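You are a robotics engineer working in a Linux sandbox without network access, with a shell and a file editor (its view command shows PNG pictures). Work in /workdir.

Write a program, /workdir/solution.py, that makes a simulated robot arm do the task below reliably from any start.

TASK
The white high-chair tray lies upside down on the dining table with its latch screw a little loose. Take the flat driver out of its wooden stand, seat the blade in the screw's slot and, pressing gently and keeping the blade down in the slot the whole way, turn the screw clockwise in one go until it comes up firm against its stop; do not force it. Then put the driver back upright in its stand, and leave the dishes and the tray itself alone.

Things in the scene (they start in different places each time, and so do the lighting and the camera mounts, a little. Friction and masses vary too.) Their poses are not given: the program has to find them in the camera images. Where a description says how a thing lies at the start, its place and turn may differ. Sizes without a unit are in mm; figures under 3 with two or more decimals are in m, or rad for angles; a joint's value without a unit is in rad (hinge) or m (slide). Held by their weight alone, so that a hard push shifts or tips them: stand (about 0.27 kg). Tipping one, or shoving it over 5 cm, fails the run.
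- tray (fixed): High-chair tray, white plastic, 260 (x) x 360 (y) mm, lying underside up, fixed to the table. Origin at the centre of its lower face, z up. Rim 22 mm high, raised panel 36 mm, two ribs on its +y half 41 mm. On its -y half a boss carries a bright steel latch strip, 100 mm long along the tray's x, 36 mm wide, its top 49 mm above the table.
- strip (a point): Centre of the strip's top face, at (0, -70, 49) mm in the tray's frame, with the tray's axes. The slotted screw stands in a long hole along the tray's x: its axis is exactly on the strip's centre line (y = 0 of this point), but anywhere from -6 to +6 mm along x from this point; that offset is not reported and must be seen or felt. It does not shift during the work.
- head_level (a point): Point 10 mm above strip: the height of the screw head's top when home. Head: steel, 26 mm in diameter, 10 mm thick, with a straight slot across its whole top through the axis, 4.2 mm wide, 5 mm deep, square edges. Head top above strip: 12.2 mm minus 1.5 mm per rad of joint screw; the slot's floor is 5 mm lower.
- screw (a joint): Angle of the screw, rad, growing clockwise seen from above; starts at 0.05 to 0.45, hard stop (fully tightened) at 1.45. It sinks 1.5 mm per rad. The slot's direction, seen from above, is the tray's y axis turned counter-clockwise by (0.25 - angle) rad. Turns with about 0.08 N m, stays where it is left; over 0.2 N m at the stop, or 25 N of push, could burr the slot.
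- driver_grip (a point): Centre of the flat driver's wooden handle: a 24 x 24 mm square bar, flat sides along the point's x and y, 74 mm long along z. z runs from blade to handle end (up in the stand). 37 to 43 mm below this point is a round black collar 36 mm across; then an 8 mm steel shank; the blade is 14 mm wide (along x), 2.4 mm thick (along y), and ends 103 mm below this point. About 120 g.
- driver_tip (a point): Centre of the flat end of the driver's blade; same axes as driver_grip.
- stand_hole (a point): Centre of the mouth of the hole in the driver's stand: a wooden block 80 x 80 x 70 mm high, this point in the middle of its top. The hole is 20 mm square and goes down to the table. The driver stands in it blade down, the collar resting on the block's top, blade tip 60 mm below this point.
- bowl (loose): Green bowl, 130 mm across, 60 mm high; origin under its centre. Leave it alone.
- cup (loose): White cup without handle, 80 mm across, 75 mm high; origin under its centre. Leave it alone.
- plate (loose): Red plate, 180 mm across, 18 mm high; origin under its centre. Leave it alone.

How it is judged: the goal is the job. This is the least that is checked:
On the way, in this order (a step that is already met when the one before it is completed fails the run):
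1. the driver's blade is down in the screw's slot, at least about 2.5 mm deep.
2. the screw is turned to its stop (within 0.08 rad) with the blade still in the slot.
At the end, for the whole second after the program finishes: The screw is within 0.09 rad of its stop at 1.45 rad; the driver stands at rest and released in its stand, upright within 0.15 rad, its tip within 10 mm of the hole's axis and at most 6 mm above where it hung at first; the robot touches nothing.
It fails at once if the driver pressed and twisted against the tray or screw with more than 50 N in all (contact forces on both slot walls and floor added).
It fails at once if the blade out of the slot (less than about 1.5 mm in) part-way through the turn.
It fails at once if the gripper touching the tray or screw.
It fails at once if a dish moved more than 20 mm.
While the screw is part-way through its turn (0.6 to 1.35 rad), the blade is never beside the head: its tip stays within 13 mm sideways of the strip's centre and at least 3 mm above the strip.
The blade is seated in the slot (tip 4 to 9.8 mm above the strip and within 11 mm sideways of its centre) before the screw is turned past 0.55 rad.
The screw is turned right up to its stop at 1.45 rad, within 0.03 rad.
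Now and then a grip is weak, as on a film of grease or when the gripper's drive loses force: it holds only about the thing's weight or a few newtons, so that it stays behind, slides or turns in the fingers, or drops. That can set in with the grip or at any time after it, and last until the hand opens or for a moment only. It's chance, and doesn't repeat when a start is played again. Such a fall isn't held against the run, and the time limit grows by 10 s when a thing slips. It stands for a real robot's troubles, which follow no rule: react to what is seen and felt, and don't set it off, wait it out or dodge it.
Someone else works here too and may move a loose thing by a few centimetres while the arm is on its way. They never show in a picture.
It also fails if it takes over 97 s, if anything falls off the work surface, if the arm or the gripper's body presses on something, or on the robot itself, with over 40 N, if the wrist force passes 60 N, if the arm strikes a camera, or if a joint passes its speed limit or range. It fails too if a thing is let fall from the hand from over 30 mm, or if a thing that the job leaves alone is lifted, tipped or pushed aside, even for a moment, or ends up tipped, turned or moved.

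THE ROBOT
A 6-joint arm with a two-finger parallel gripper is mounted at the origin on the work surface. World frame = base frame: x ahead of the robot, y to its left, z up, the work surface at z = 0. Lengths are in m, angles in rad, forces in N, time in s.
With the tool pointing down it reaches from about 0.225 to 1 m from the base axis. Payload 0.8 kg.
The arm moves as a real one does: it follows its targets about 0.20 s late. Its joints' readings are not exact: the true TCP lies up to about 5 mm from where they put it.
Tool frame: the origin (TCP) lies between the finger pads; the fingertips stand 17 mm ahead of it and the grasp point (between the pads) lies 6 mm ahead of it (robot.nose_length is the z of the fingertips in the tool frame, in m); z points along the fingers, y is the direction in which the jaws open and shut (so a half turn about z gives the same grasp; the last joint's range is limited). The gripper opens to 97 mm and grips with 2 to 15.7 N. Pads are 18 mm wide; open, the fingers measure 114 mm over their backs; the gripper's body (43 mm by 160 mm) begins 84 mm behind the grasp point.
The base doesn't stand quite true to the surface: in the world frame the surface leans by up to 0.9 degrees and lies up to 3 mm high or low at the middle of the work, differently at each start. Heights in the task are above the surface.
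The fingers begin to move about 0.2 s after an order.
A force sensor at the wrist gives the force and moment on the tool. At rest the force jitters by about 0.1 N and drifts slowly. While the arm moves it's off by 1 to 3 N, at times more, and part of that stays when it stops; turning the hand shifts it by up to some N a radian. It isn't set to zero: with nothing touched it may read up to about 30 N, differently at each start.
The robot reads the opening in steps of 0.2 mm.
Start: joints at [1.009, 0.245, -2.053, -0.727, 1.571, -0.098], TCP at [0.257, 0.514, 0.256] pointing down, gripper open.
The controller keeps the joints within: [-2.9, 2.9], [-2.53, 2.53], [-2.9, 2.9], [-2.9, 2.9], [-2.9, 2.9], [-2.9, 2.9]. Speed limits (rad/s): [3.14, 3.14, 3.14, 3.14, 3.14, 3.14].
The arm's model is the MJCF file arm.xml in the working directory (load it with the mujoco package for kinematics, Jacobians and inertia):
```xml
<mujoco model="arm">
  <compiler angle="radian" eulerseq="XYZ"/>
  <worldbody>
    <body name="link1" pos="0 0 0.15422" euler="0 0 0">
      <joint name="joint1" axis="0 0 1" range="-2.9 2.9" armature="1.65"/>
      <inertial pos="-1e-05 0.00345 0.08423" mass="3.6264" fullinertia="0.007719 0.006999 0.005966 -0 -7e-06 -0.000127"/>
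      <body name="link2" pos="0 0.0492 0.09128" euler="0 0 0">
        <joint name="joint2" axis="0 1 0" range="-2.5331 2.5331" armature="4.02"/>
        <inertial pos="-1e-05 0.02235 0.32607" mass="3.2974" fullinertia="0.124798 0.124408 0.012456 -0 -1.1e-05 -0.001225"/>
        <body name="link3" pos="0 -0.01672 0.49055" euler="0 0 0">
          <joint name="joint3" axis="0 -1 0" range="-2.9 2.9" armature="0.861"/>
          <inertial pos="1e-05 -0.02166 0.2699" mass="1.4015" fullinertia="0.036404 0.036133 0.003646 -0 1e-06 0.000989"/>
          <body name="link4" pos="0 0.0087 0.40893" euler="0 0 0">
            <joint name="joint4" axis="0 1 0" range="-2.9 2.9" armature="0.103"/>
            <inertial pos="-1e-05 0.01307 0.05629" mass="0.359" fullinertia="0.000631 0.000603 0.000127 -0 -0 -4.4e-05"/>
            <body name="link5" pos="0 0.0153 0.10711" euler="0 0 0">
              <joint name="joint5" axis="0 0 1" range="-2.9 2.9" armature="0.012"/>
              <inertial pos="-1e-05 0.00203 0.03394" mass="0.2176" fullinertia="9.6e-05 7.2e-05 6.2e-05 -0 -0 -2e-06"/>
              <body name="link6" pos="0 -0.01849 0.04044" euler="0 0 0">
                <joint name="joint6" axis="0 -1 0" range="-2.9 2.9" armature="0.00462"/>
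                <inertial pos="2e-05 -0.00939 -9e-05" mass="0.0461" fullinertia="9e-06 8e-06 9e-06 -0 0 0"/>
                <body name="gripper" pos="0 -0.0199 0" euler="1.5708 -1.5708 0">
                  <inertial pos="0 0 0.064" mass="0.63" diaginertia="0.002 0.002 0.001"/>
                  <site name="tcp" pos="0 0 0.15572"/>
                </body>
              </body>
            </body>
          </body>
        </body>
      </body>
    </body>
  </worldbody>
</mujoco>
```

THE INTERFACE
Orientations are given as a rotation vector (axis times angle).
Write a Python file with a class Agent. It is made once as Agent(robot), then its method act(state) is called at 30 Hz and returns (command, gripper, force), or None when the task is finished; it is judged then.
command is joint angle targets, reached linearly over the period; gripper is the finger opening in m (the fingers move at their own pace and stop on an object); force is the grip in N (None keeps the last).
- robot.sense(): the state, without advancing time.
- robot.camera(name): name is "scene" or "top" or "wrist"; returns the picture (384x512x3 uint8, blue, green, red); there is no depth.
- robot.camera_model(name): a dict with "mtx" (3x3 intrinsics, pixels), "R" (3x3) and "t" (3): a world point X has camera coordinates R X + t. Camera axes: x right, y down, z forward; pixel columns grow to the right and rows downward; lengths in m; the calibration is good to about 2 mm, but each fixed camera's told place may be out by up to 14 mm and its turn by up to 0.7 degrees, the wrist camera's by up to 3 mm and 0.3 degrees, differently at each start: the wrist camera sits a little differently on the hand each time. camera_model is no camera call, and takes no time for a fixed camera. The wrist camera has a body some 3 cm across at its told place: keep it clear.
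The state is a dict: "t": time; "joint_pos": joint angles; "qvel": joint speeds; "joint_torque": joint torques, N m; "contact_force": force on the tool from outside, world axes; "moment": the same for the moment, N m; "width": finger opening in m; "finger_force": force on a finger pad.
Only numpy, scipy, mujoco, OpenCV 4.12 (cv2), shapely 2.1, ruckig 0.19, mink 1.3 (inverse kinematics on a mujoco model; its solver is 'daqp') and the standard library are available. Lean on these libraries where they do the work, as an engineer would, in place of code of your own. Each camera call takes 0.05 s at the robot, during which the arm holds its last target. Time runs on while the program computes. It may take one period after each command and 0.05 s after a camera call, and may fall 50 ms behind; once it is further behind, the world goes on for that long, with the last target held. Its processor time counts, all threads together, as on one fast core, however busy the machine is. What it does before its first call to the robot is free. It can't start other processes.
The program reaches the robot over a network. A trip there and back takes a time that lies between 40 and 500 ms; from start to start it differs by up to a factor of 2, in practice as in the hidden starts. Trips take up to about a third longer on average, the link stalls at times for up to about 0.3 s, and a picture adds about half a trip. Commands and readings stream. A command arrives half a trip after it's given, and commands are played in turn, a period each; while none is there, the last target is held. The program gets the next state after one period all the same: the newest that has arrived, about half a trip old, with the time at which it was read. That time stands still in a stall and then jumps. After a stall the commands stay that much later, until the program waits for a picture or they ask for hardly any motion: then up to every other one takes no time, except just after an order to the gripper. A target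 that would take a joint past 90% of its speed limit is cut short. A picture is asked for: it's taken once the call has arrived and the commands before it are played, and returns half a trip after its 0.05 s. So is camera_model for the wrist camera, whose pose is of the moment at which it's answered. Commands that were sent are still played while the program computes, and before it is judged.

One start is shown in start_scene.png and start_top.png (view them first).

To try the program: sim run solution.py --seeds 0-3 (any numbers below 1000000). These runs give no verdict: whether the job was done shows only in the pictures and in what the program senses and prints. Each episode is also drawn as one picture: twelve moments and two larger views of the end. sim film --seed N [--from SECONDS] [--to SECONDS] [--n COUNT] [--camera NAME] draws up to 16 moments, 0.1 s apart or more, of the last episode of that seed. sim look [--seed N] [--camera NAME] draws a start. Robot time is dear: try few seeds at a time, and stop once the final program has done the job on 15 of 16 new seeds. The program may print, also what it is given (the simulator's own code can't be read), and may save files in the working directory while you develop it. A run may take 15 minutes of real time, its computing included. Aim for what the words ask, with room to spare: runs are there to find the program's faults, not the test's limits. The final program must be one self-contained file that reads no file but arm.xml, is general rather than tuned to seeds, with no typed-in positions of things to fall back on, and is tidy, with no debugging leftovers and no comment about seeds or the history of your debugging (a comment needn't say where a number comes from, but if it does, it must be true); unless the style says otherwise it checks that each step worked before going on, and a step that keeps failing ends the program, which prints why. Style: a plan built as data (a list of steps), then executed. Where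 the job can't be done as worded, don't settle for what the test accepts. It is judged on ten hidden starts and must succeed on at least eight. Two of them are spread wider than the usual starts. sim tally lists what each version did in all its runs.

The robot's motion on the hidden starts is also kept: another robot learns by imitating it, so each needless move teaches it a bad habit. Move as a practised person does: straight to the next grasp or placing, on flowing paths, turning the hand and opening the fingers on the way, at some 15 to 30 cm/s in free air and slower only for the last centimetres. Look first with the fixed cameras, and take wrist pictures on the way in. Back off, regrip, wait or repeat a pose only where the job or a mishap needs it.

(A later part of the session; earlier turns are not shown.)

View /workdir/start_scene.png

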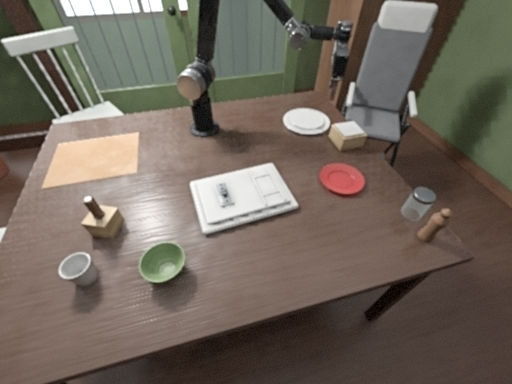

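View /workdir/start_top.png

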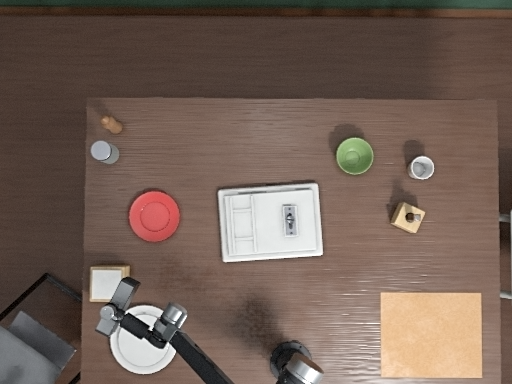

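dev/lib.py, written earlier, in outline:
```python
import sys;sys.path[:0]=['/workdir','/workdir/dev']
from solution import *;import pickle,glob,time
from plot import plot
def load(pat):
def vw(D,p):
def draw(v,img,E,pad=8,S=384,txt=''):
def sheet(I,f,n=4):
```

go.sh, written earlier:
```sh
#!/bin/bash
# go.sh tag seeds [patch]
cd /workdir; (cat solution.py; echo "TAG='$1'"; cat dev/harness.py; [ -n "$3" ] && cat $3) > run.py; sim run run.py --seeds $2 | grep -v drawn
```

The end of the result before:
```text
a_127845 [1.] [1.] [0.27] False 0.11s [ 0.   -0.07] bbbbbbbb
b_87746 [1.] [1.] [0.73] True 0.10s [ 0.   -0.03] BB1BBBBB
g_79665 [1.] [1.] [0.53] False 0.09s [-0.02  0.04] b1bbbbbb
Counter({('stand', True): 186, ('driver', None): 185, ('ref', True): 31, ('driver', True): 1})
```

```bash
cd /workdir && sim run solution.py --seeds 28 && sim run solution.py --seeds 200-203
```

```text
seed 28: ran (33.47 s, 0.64 s of it while the program computed)
  peaks (forces smoothed over 0.04 s; joint_speed as a share of its limit): {'wrist_N': 5.84, 'joint_speed': 0.24}
  printed:
    22.4 s, turn_screw: the stop is felt, +0.05 rad from where it was expected
    31.7 s, the screw is tight and the driver is back in its stand
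seed 28 drawn, picture: /workdir/pics/film_44_28.png
1 run
seed 200: ran (30.77 s, 0.78 s of it while the program computed)
  peaks (forces smoothed over 0.04 s; joint_speed as a share of its limit): {'wrist_N': 10.23, 'joint_speed': 0.29}
  printed:
    20.4 s, turn_screw: the stop is felt, +0.03 rad from where it was expected
    29.1 s, the screw is tight and the driver is back in its stand
seed 201: ran (34.35 s, 0.65 s of it while the program computed)
  peaks (forces smoothed over 0.04 s; joint_speed as a share of its limit): {'wrist_N': 7.43, 'joint_speed': 0.28}
  printed:
    23.0 s, turn_screw: the stop is felt, +0.03 rad from where it was expected
    32.6 s, the screw is tight and the driver is back in its stand
seed 202: ran (32.74 s, 0.64 s of it while the program computed)
  peaks (forces smoothed over 0.04 s; joint_speed as a share of its limit): {'wrist_N': 9.61, 'joint_speed': 0.24}
  printed:
    21.7 s, turn_screw: the stop is felt, +0.03 rad from where it was expected
    31.0 s, the screw is tight and the driver is back in its stand
seed 203: ran (31.71 s, 0.62 s of it while the program computed)
  peaks (forces smoothed over 0.04 s; joint_speed as a share of its limit): {'wrist_N': 9.73, 'joint_speed': 0.31}
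  printed:
    21.2 s, turn_screw: the stop is felt, +0.03 rad from where it was expected
    30.0 s, the screw is tight and the driver is back in its stand
seed 200 drawn, picture: /workdir/pics/film_48_200.png
seed 201 drawn, picture: /workdir/pics/film_48_201.png
seed 202 drawn, picture: /workdir/pics/film_48_202.png
seed 203 drawn, picture: /workdir/pics/film_48_203.png
4 run
```

```bash
cd /workdir && sim run solution.py --seeds 204-209
```

View /workdir/pics/film_48_200.png

```text
seed 204: ran (32.98 s, 0.62 s of it while the program computed)
  peaks (forces smoothed over 0.04 s; joint_speed as a share of its limit): {'wrist_N': 7.14, 'joint_speed': 0.22}
  printed:
    22.1 s, turn_screw: the stop is felt, +0.03 rad from where it was expected
    31.2 s, the screw is tight and the driver is back in its stand
seed 205: ran (40.48 s, 1.03 s of it while the program computed)
  peaks (forces smoothed over 0.04 s; joint_speed as a share of its limit): {'wrist_N': 6.19, 'joint_speed': 0.36}
  printed:
    8.9 s, lift_driver: the driver has left the fingers
    19.9 s, seat_blade: the blade stopped 2.7 mm into the slot
    30.1 s, turn_screw: the stop is felt, +0.03 rad from where it was expected
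    38.9 s, the screw is tight and the driver is back in its stand
seed 206: ran (32.35 s, 0.65 s of it while the program computed)
  peaks (forces smoothed over 0.04 s; joint_speed as a share of its limit): {'wrist_N': 6.2, 'joint_speed': 0.31}
  printed:
    22.0 s, turn_screw: the stop is felt, +0.03 rad from where it was expected
    30.7 s, the screw is tight and the driver is back in its stand
seed 207: ran (32.6 s, 0.65 s of it while the program computed)
  peaks (forces smoothed over 0.04 s; joint_speed as a share of its limit): {'wrist_N': 9.33, 'joint_speed': 0.24}
  printed:
    21.7 s, turn_screw: the stop is felt, +0.03 rad from where it was expected
    30.8 s, the screw is tight and the driver is back in its stand
seed 208: ran (31.12 s, 0.59 s of it while the program computed)
  peaks (forces smoothed over 0.04 s; joint_speed as a share of its limit): {'wrist_N': 9.11, 'joint_speed': 0.33}
  printed:
    20.8 s, turn_screw: the stop is felt, +0.03 rad from where it was expected
    29.4 s, the screw is tight and the driver is back in its stand
seed 209: ran (30.53 s, 0.58 s of it while the program computed)
  peaks (forces smoothed over 0.04 s; joint_speed as a share of its limit): {'wrist_N': 7.03, 'joint_speed': 0.22}
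  printed:
    20.4 s, turn_screw: the stop is felt, +0.01 rad from where it was expected
    28.9 s, the screw is tight and the driver is back in its stand
seed 204 drawn, picture: /workdir/pics/film_54_204.png
seed 205 drawn, picture: /workdir/pics/film_54_205.png
seed 206 drawn, picture: /workdir/pics/film_54_206.png
seed 207 drawn, picture: /workdir/pics/film_54_207.png
seed 208 drawn, picture: /workdir/pics/film_54_208.png
seed 209 drawn, picture: /workdir/pics/film_54_209.png
6 run
```

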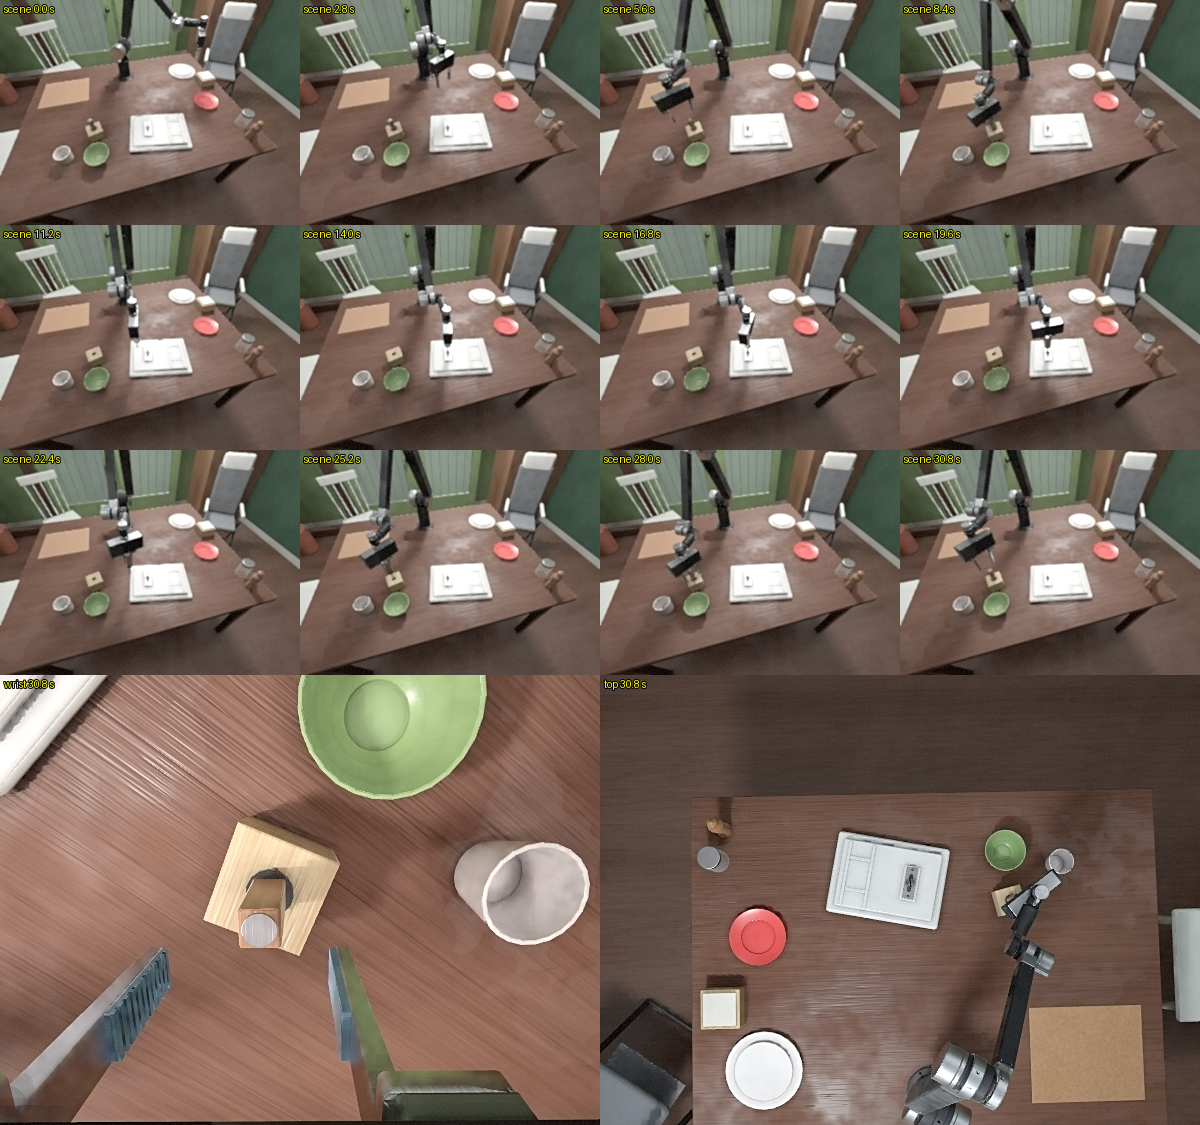

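```bash
cd /workdir && sim film --seed 205 --from 7.5 --to 25 --n 16 --camera wrist
```

```text
picture: /workdir/pics/part_0_205.png
```

View /workdir/pics/part_0_205.png

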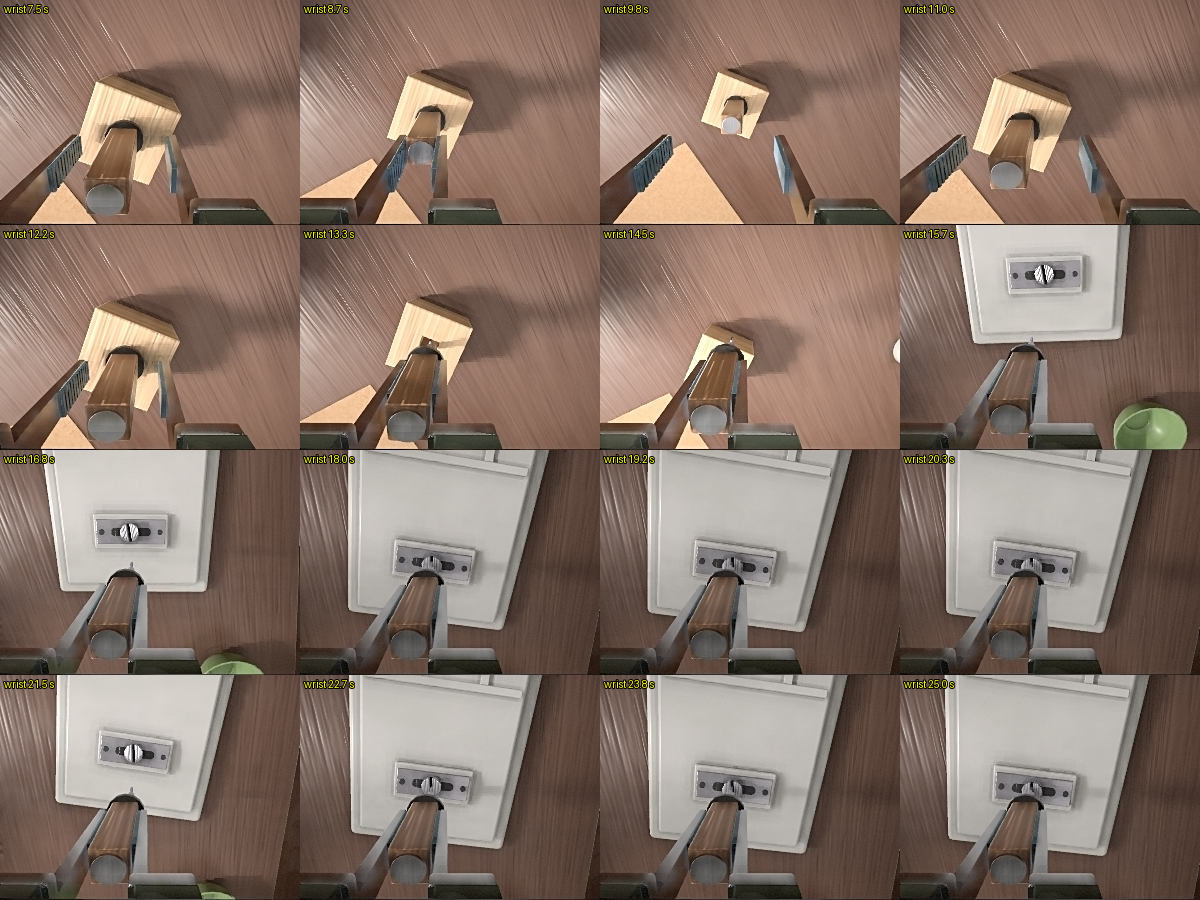

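```bash
cd /workdir && dev/go.sh s 205; cat > dev/c7.py <<'EOF'
from lib import *
for n,D in load(''):
    if n[0] not in 'efgmrs' or 'pics' not in D: continue
    L=D['log'];P=D['pics']
    k=[i for i,p in enumerate(P) if p['name']=='seat_blade']
    i=[j for j,l in enumerate(L) if l[2]=='turn_screw']
    if not k or not i: continue
    p=P[k[-1]];ps=P[k[-1]-1];st=Pose(*p['strip']);held=Pose(*p['held']);v,tool=vw(D,ps);s=find_slot(v,st)
    if s is None: continue
    tip=(K.forward(L[i[0]][0]['joint_pos'])@held).p[2];top=(st@slot_pose(*s)).p[2]
    g=[q for q in P if q['name']=='lift_driver'][-1]
    print(n,'depth %.1f'%(1e3*(top-tip)),'strip z %.1f'%(st.p[2]*1e3),'stand z %.1f'%(g['stand'][0][2]*1e3),'held',held.p*1e3, 'slip',find_slip(v.in_frame(tool),held)*(1e3,100))
EOF
python dev/c7.py
```

```text
seed 205: ran (30.72 s, 0.66 s of it while the program computed)
  peaks (forces smoothed over 0.04 s; joint_speed as a share of its limit): {'wrist_N': 5.42, 'joint_speed': 0.36}
  printed:
    20.3 s, turn_screw: the stop is felt, +0.02 rad from where it was expected
    29.1 s, the screw is tight and the driver is back in its stand
    /workdir/data/s_120845.pkl
1 run
e_109226 depth 5.1 strip z 43.4 stand z 65.4 held [ 0.92  0.   87.38] slip [-0.39  1.39]
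e_113817 depth 5.0 strip z 47.1 stand z 68.0 held [-1.39  0.   86.82] slip [0.34 0.19]
e_113940 depth 4.5 strip z 47.2 stand z 69.9 held [-0.79  0.   86.13] slip [1.03 0.32]
e_77005 depth 5.6 strip z 46.4 stand z 66.0 held [-1.16  0.   87.22] slip [-0.65  0.19]
e_98211 depth 4.8 strip z 48.4 stand z 73.1 held [ 0.28  0.   87.5 ] slip [0.48 0.03]
Traceback (most recent call last):
  File "/workdir/dev/c7.py", line 6, in <module>
    i=[j for j,l in enumerate(L) if l[2]=='turn_screw']
                                    ~^^^
IndexError: tuple index out of range
```

```bash
cd /workdir && sed -i "s/if n\[0\] not in 'efgmrs' or/if n.split('_')[0] not in ('e','f','g','ma','r26','r27','s') or/" dev/c7.py; python dev/c7.py
```

```text
e_109226 depth 5.1 strip z 43.4 stand z 65.4 held [ 0.92  0.   87.38] slip [-0.39  1.39]
e_113817 depth 5.0 strip z 47.1 stand z 68.0 held [-1.39  0.   86.82] slip [0.34 0.19]
e_113940 depth 4.5 strip z 47.2 stand z 69.9 held [-0.79  0.   86.13] slip [1.03 0.32]
e_77005 depth 5.6 strip z 46.4 stand z 66.0 held [-1.16  0.   87.22] slip [-0.65  0.19]
e_98211 depth 4.8 strip z 48.4 stand z 73.1 held [ 0.28  0.   87.5 ] slip [0.48 0.03]
f_103791 depth 3.8 strip z 49.2 stand z 70.7 held [ 0.49 -0.   87.06] slip [-0.75  0.37]
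f_105426 depth 5.4 strip z 49.1 stand z 75.4 held [-2.9   0.   87.85] slip [ 0.29 -0.11]
f_106243 depth 4.9 strip z 51.0 stand z 74.0 held [-1.15  0.   87.52] slip [0.08 0.08]
f_106737 depth 4.9 strip z 45.0 stand z 60.7 held [-0.26 -0.   86.6 ] slip [0.53 0.15]
f_114641 depth 4.3 strip z 48.5 stand z 66.2 held [-0.81 -0.   86.66] slip [-0.35  0.7 ]
f_60269 depth 4.4 strip z 48.3 stand z 72.7 held [-0.44  0.   87.29] slip [-0.07  0.04]
f_78783 depth 5.4 strip z 47.5 stand z 69.9 held [-0.92 -0.   86.79] slip [-0.14  0.07]
f_92651 depth 4.8 strip z 46.5 stand z 62.8 held [ 0.79 -0.   86.89] slip [-1.    0.24]
g_102501 depth 4.0 strip z 43.9 stand z 69.4 held [-0.84  0.   86.58] slip [-0.48  0.55]
g_112764 depth 4.4 strip z 42.8 stand z 67.7 held [-1.52  0.   88.18] slip [-1.24  0.18]
g_114339 depth 4.5 strip z 45.8 stand z 61.0 held [-0.27 -0.   87.67] slip [-1.03  0.93]
g_79665 depth 4.8 strip z 52.4 stand z 75.8 held [-1.11  0.   88.04] slip [-0.21  0.5 ]
g_98158 depth 4.6 strip z 49.9 stand z 69.8 held [-2.51  0.   87.13] slip [0.13 0.12]
ma_118742 depth 4.6 strip z 47.5 stand z 75.7 held [-0.81  0.   87.24] slip [-0.03  0.52]
ma_72960 depth 3.7 strip z 46.5 stand z 65.2 held [-1.36 -0.   88.05] slip [-0.31  0.32]
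ma_98348 depth 3.9 strip z 44.0 stand z 67.6 held [ 0.02 -0.   87.47] slip [0.88 1.62]
r26_102501 depth 4.2 strip z 43.9 stand z 69.1 held [-1.71  0.   86.78] slip [1.15 0.83]
r27_80204 depth 4.8 strip z 46.8 stand z 64.8 held [ 0.21 -0.   87.76] slip [0.19 0.66]
s_120845 depth 3.8 strip z 46.9 stand z 68.2 held [ 0.74  0.   87.66] slip [-0.56  0.24]
```

```bash
cd /workdir && sim run solution.py --seeds 210-215; sim tally | tail -8
```

```text
seed 210: ran (33.12 s, 0.74 s of it while the program computed)
  peaks (forces smoothed over 0.04 s; joint_speed as a share of its limit): {'wrist_N': 8.96, 'joint_speed': 0.24}
  printed:
    12.1 s, locate_slot: the blade or the slot is not seen
    22.6 s, turn_screw: the stop is felt, +0.04 rad from where it was expected
    31.4 s, the screw is tight and the driver is back in its stand
seed 211: ran (31.89 s, 0.59 s of it while the program computed)
  peaks (forces smoothed over 0.04 s; joint_speed as a share of its limit): {'wrist_N': 7.13, 'joint_speed': 0.25}
  printed:
    21.8 s, turn_screw: the stop is felt, +0.03 rad from where it was expected
    30.3 s, the screw is tight and the driver is back in its stand
seed 212: ran (31.38 s, 0.62 s of it while the program computed)
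  peaks (forces smoothed over 0.04 s; joint_speed as a share of its limit): {'wrist_N': 13.28, 'joint_speed': 0.31}
  printed:
    21.1 s, turn_screw: the stop is felt, +0.03 rad from where it was expected
    29.6 s, the screw is tight and the driver is back in its stand
seed 213: ran (31.48 s, 0.62 s of it while the program computed)
  peaks (forces smoothed over 0.04 s; joint_speed as a share of its limit): {'wrist_N': 9.35, 'joint_speed': 0.31}
  printed:
    20.9 s, turn_screw: the stop is felt, +0.02 rad from where it was expected
    29.8 s, the screw is tight and the driver is back in its stand
seed 214: ran (30.75 s, 0.63 s of it while the program computed)
  peaks (forces smoothed over 0.04 s; joint_speed as a share of its limit): {'wrist_N': 6.22, 'joint_speed': 0.37}
  printed:
    20.7 s, turn_screw: the stop is felt, +0.03 rad from where it was expected
    29.0 s, the screw is tight and the driver is back in its stand
seed 215: ran (31.75 s, 0.61 s of it while the program computed)
  peaks (forces smoothed over 0.04 s; joint_speed as a share of its limit): {'wrist_N': 6.56, 'joint_speed': 0.32}
  printed:
    21.4 s, turn_screw: the stop is felt, +0.04 rad from where it was expected
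    30.0 s, the screw is tight and the driver is back in its stand
seed 210 drawn, picture: /workdir/pics/film_61_210.png
seed 211 drawn, picture: /workdir/pics/film_61_211.png
seed 212 drawn, picture: /workdir/pics/film_61_212.png
seed 213 drawn, picture: /workdir/pics/film_61_213.png
seed 214 drawn, picture: /workdir/pics/film_61_214.png
seed 215 drawn, picture: /workdir/pics/film_61_215.png
6 run
version 11, run.py: 1 runs, on seeds 24; peak wrist force 7 N, highest fall 0 mm, largest shift of a thing to be left alone 0 mm
version 12, run.py: 1 runs, on seeds 25; peak wrist force 9 N, highest fall 0 mm, largest shift of a thing to be left alone 0 mm
version 13, run.py: 1 runs, on seeds 26; peak wrist force 8 N, highest fall 36 mm, largest shift of a thing to be left alone 0 mm
version 14, run.py: 1 runs, on seeds 26; peak wrist force 6 N, highest fall 35 mm, largest shift of a thing to be left alone 0 mm
version 15, run.py: 1 runs, on seeds 27; peak wrist force 7 N, highest fall 2 mm, largest shift of a thing to be left alone 0 mm
version 16, run.py: 4 runs, on seeds 28-31; peak wrist force 10 N, highest fall 0 mm, largest shift of a thing to be left alone 0 mm
version 17, solution.py as it stands: 17 runs, on seeds 28,200-215; peak wrist force 13 N, highest fall 2 mm, largest shift of a thing to be left alone 0 mm
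version 18, run.py: 1 runs, on seeds 205; peak wrist force 5 N, highest fall 0 mm, largest shift of a thing to be left alone 0 mm
```

```bash
cd /workdir && python - <<'EOF'
import cv2,glob,numpy as np
T=[]
for s in range(200,216):
    f=sorted(glob.glob(f'pics/film_*_{s}.png'))[0];im=cv2.imread(f)
    w=cv2.resize(im[780:1010,170:400],(200,200));top=im[790:1000,760:1060]
    t=np.hstack([w,cv2.resize(top,(286,200),interpolation=cv2.INTER_CUBIC)]);cv2.putText(t,str(s),(3,16),0,.6,(0,255,255),2);T.append(t)
T+= [T[0]*0]*2
cv2.imwrite('m1.png',np.vstack([np.hstack(T[i:i+3]) for i in range(0,18,3)]))
EOF
grep -n "print\|open(\|seed\|pickle" solution.py; wc -l solution.py
```

View /workdir/m1.png

```text
720:        print(f"{self.state['t']:.1f} s, {text}")
1211 solution.py
```

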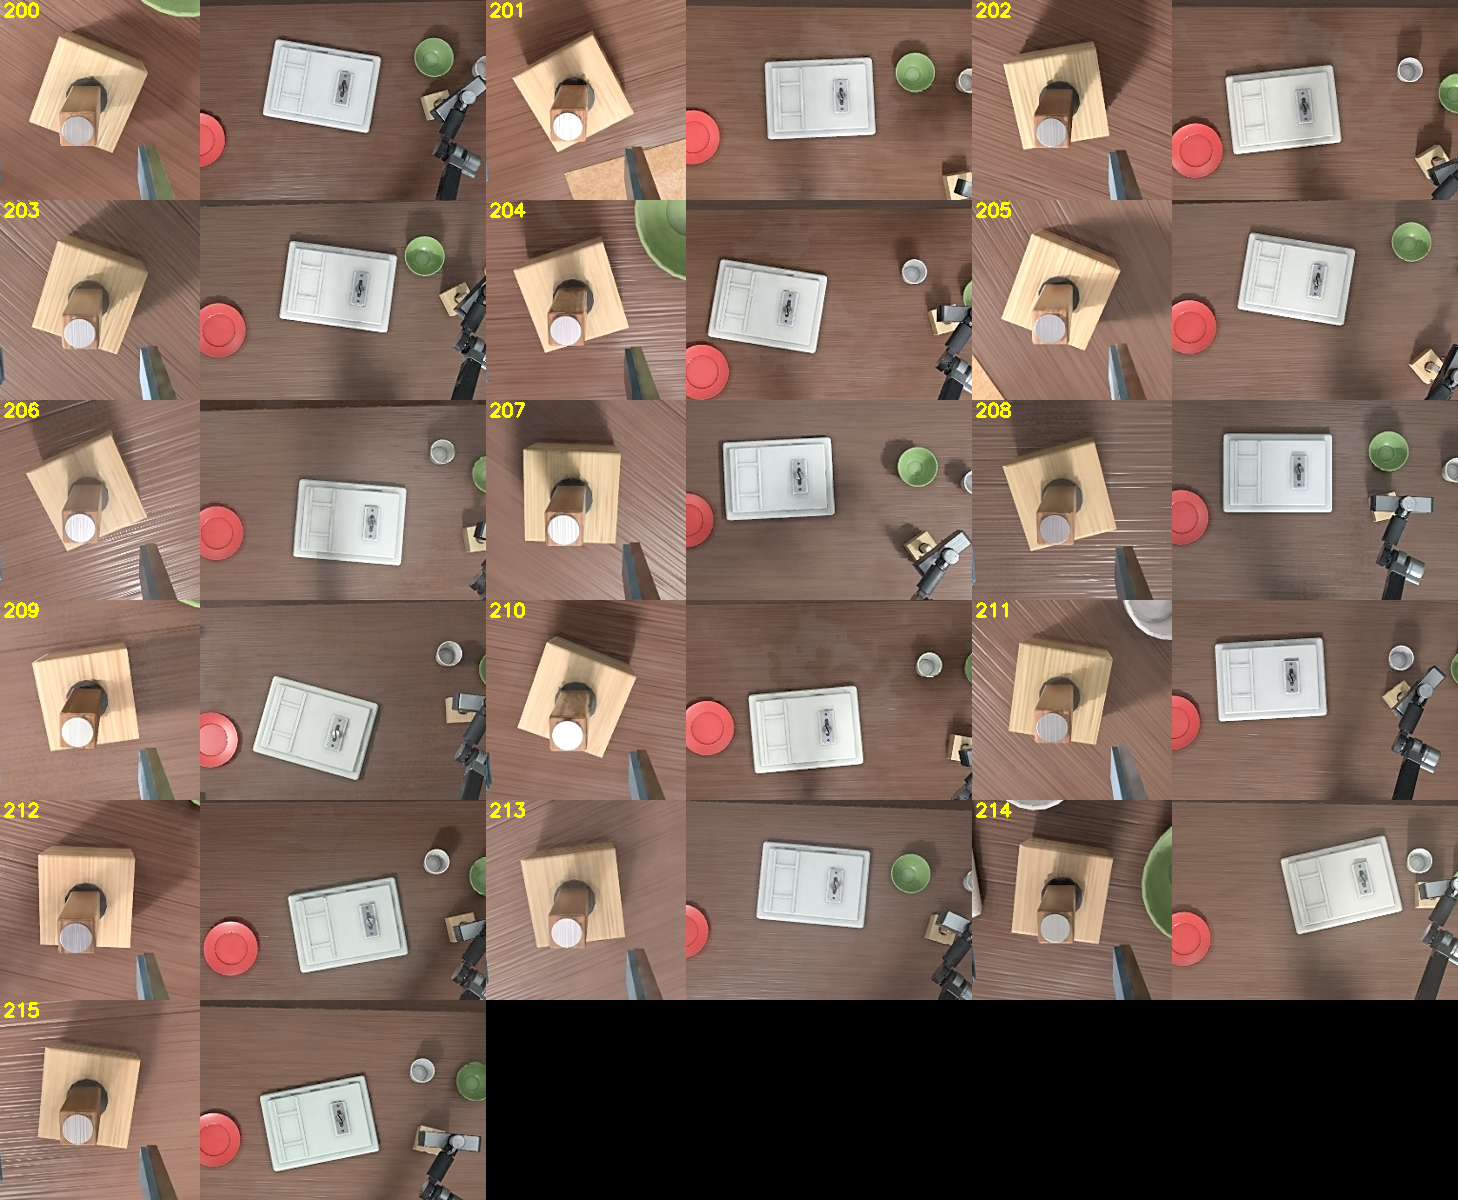

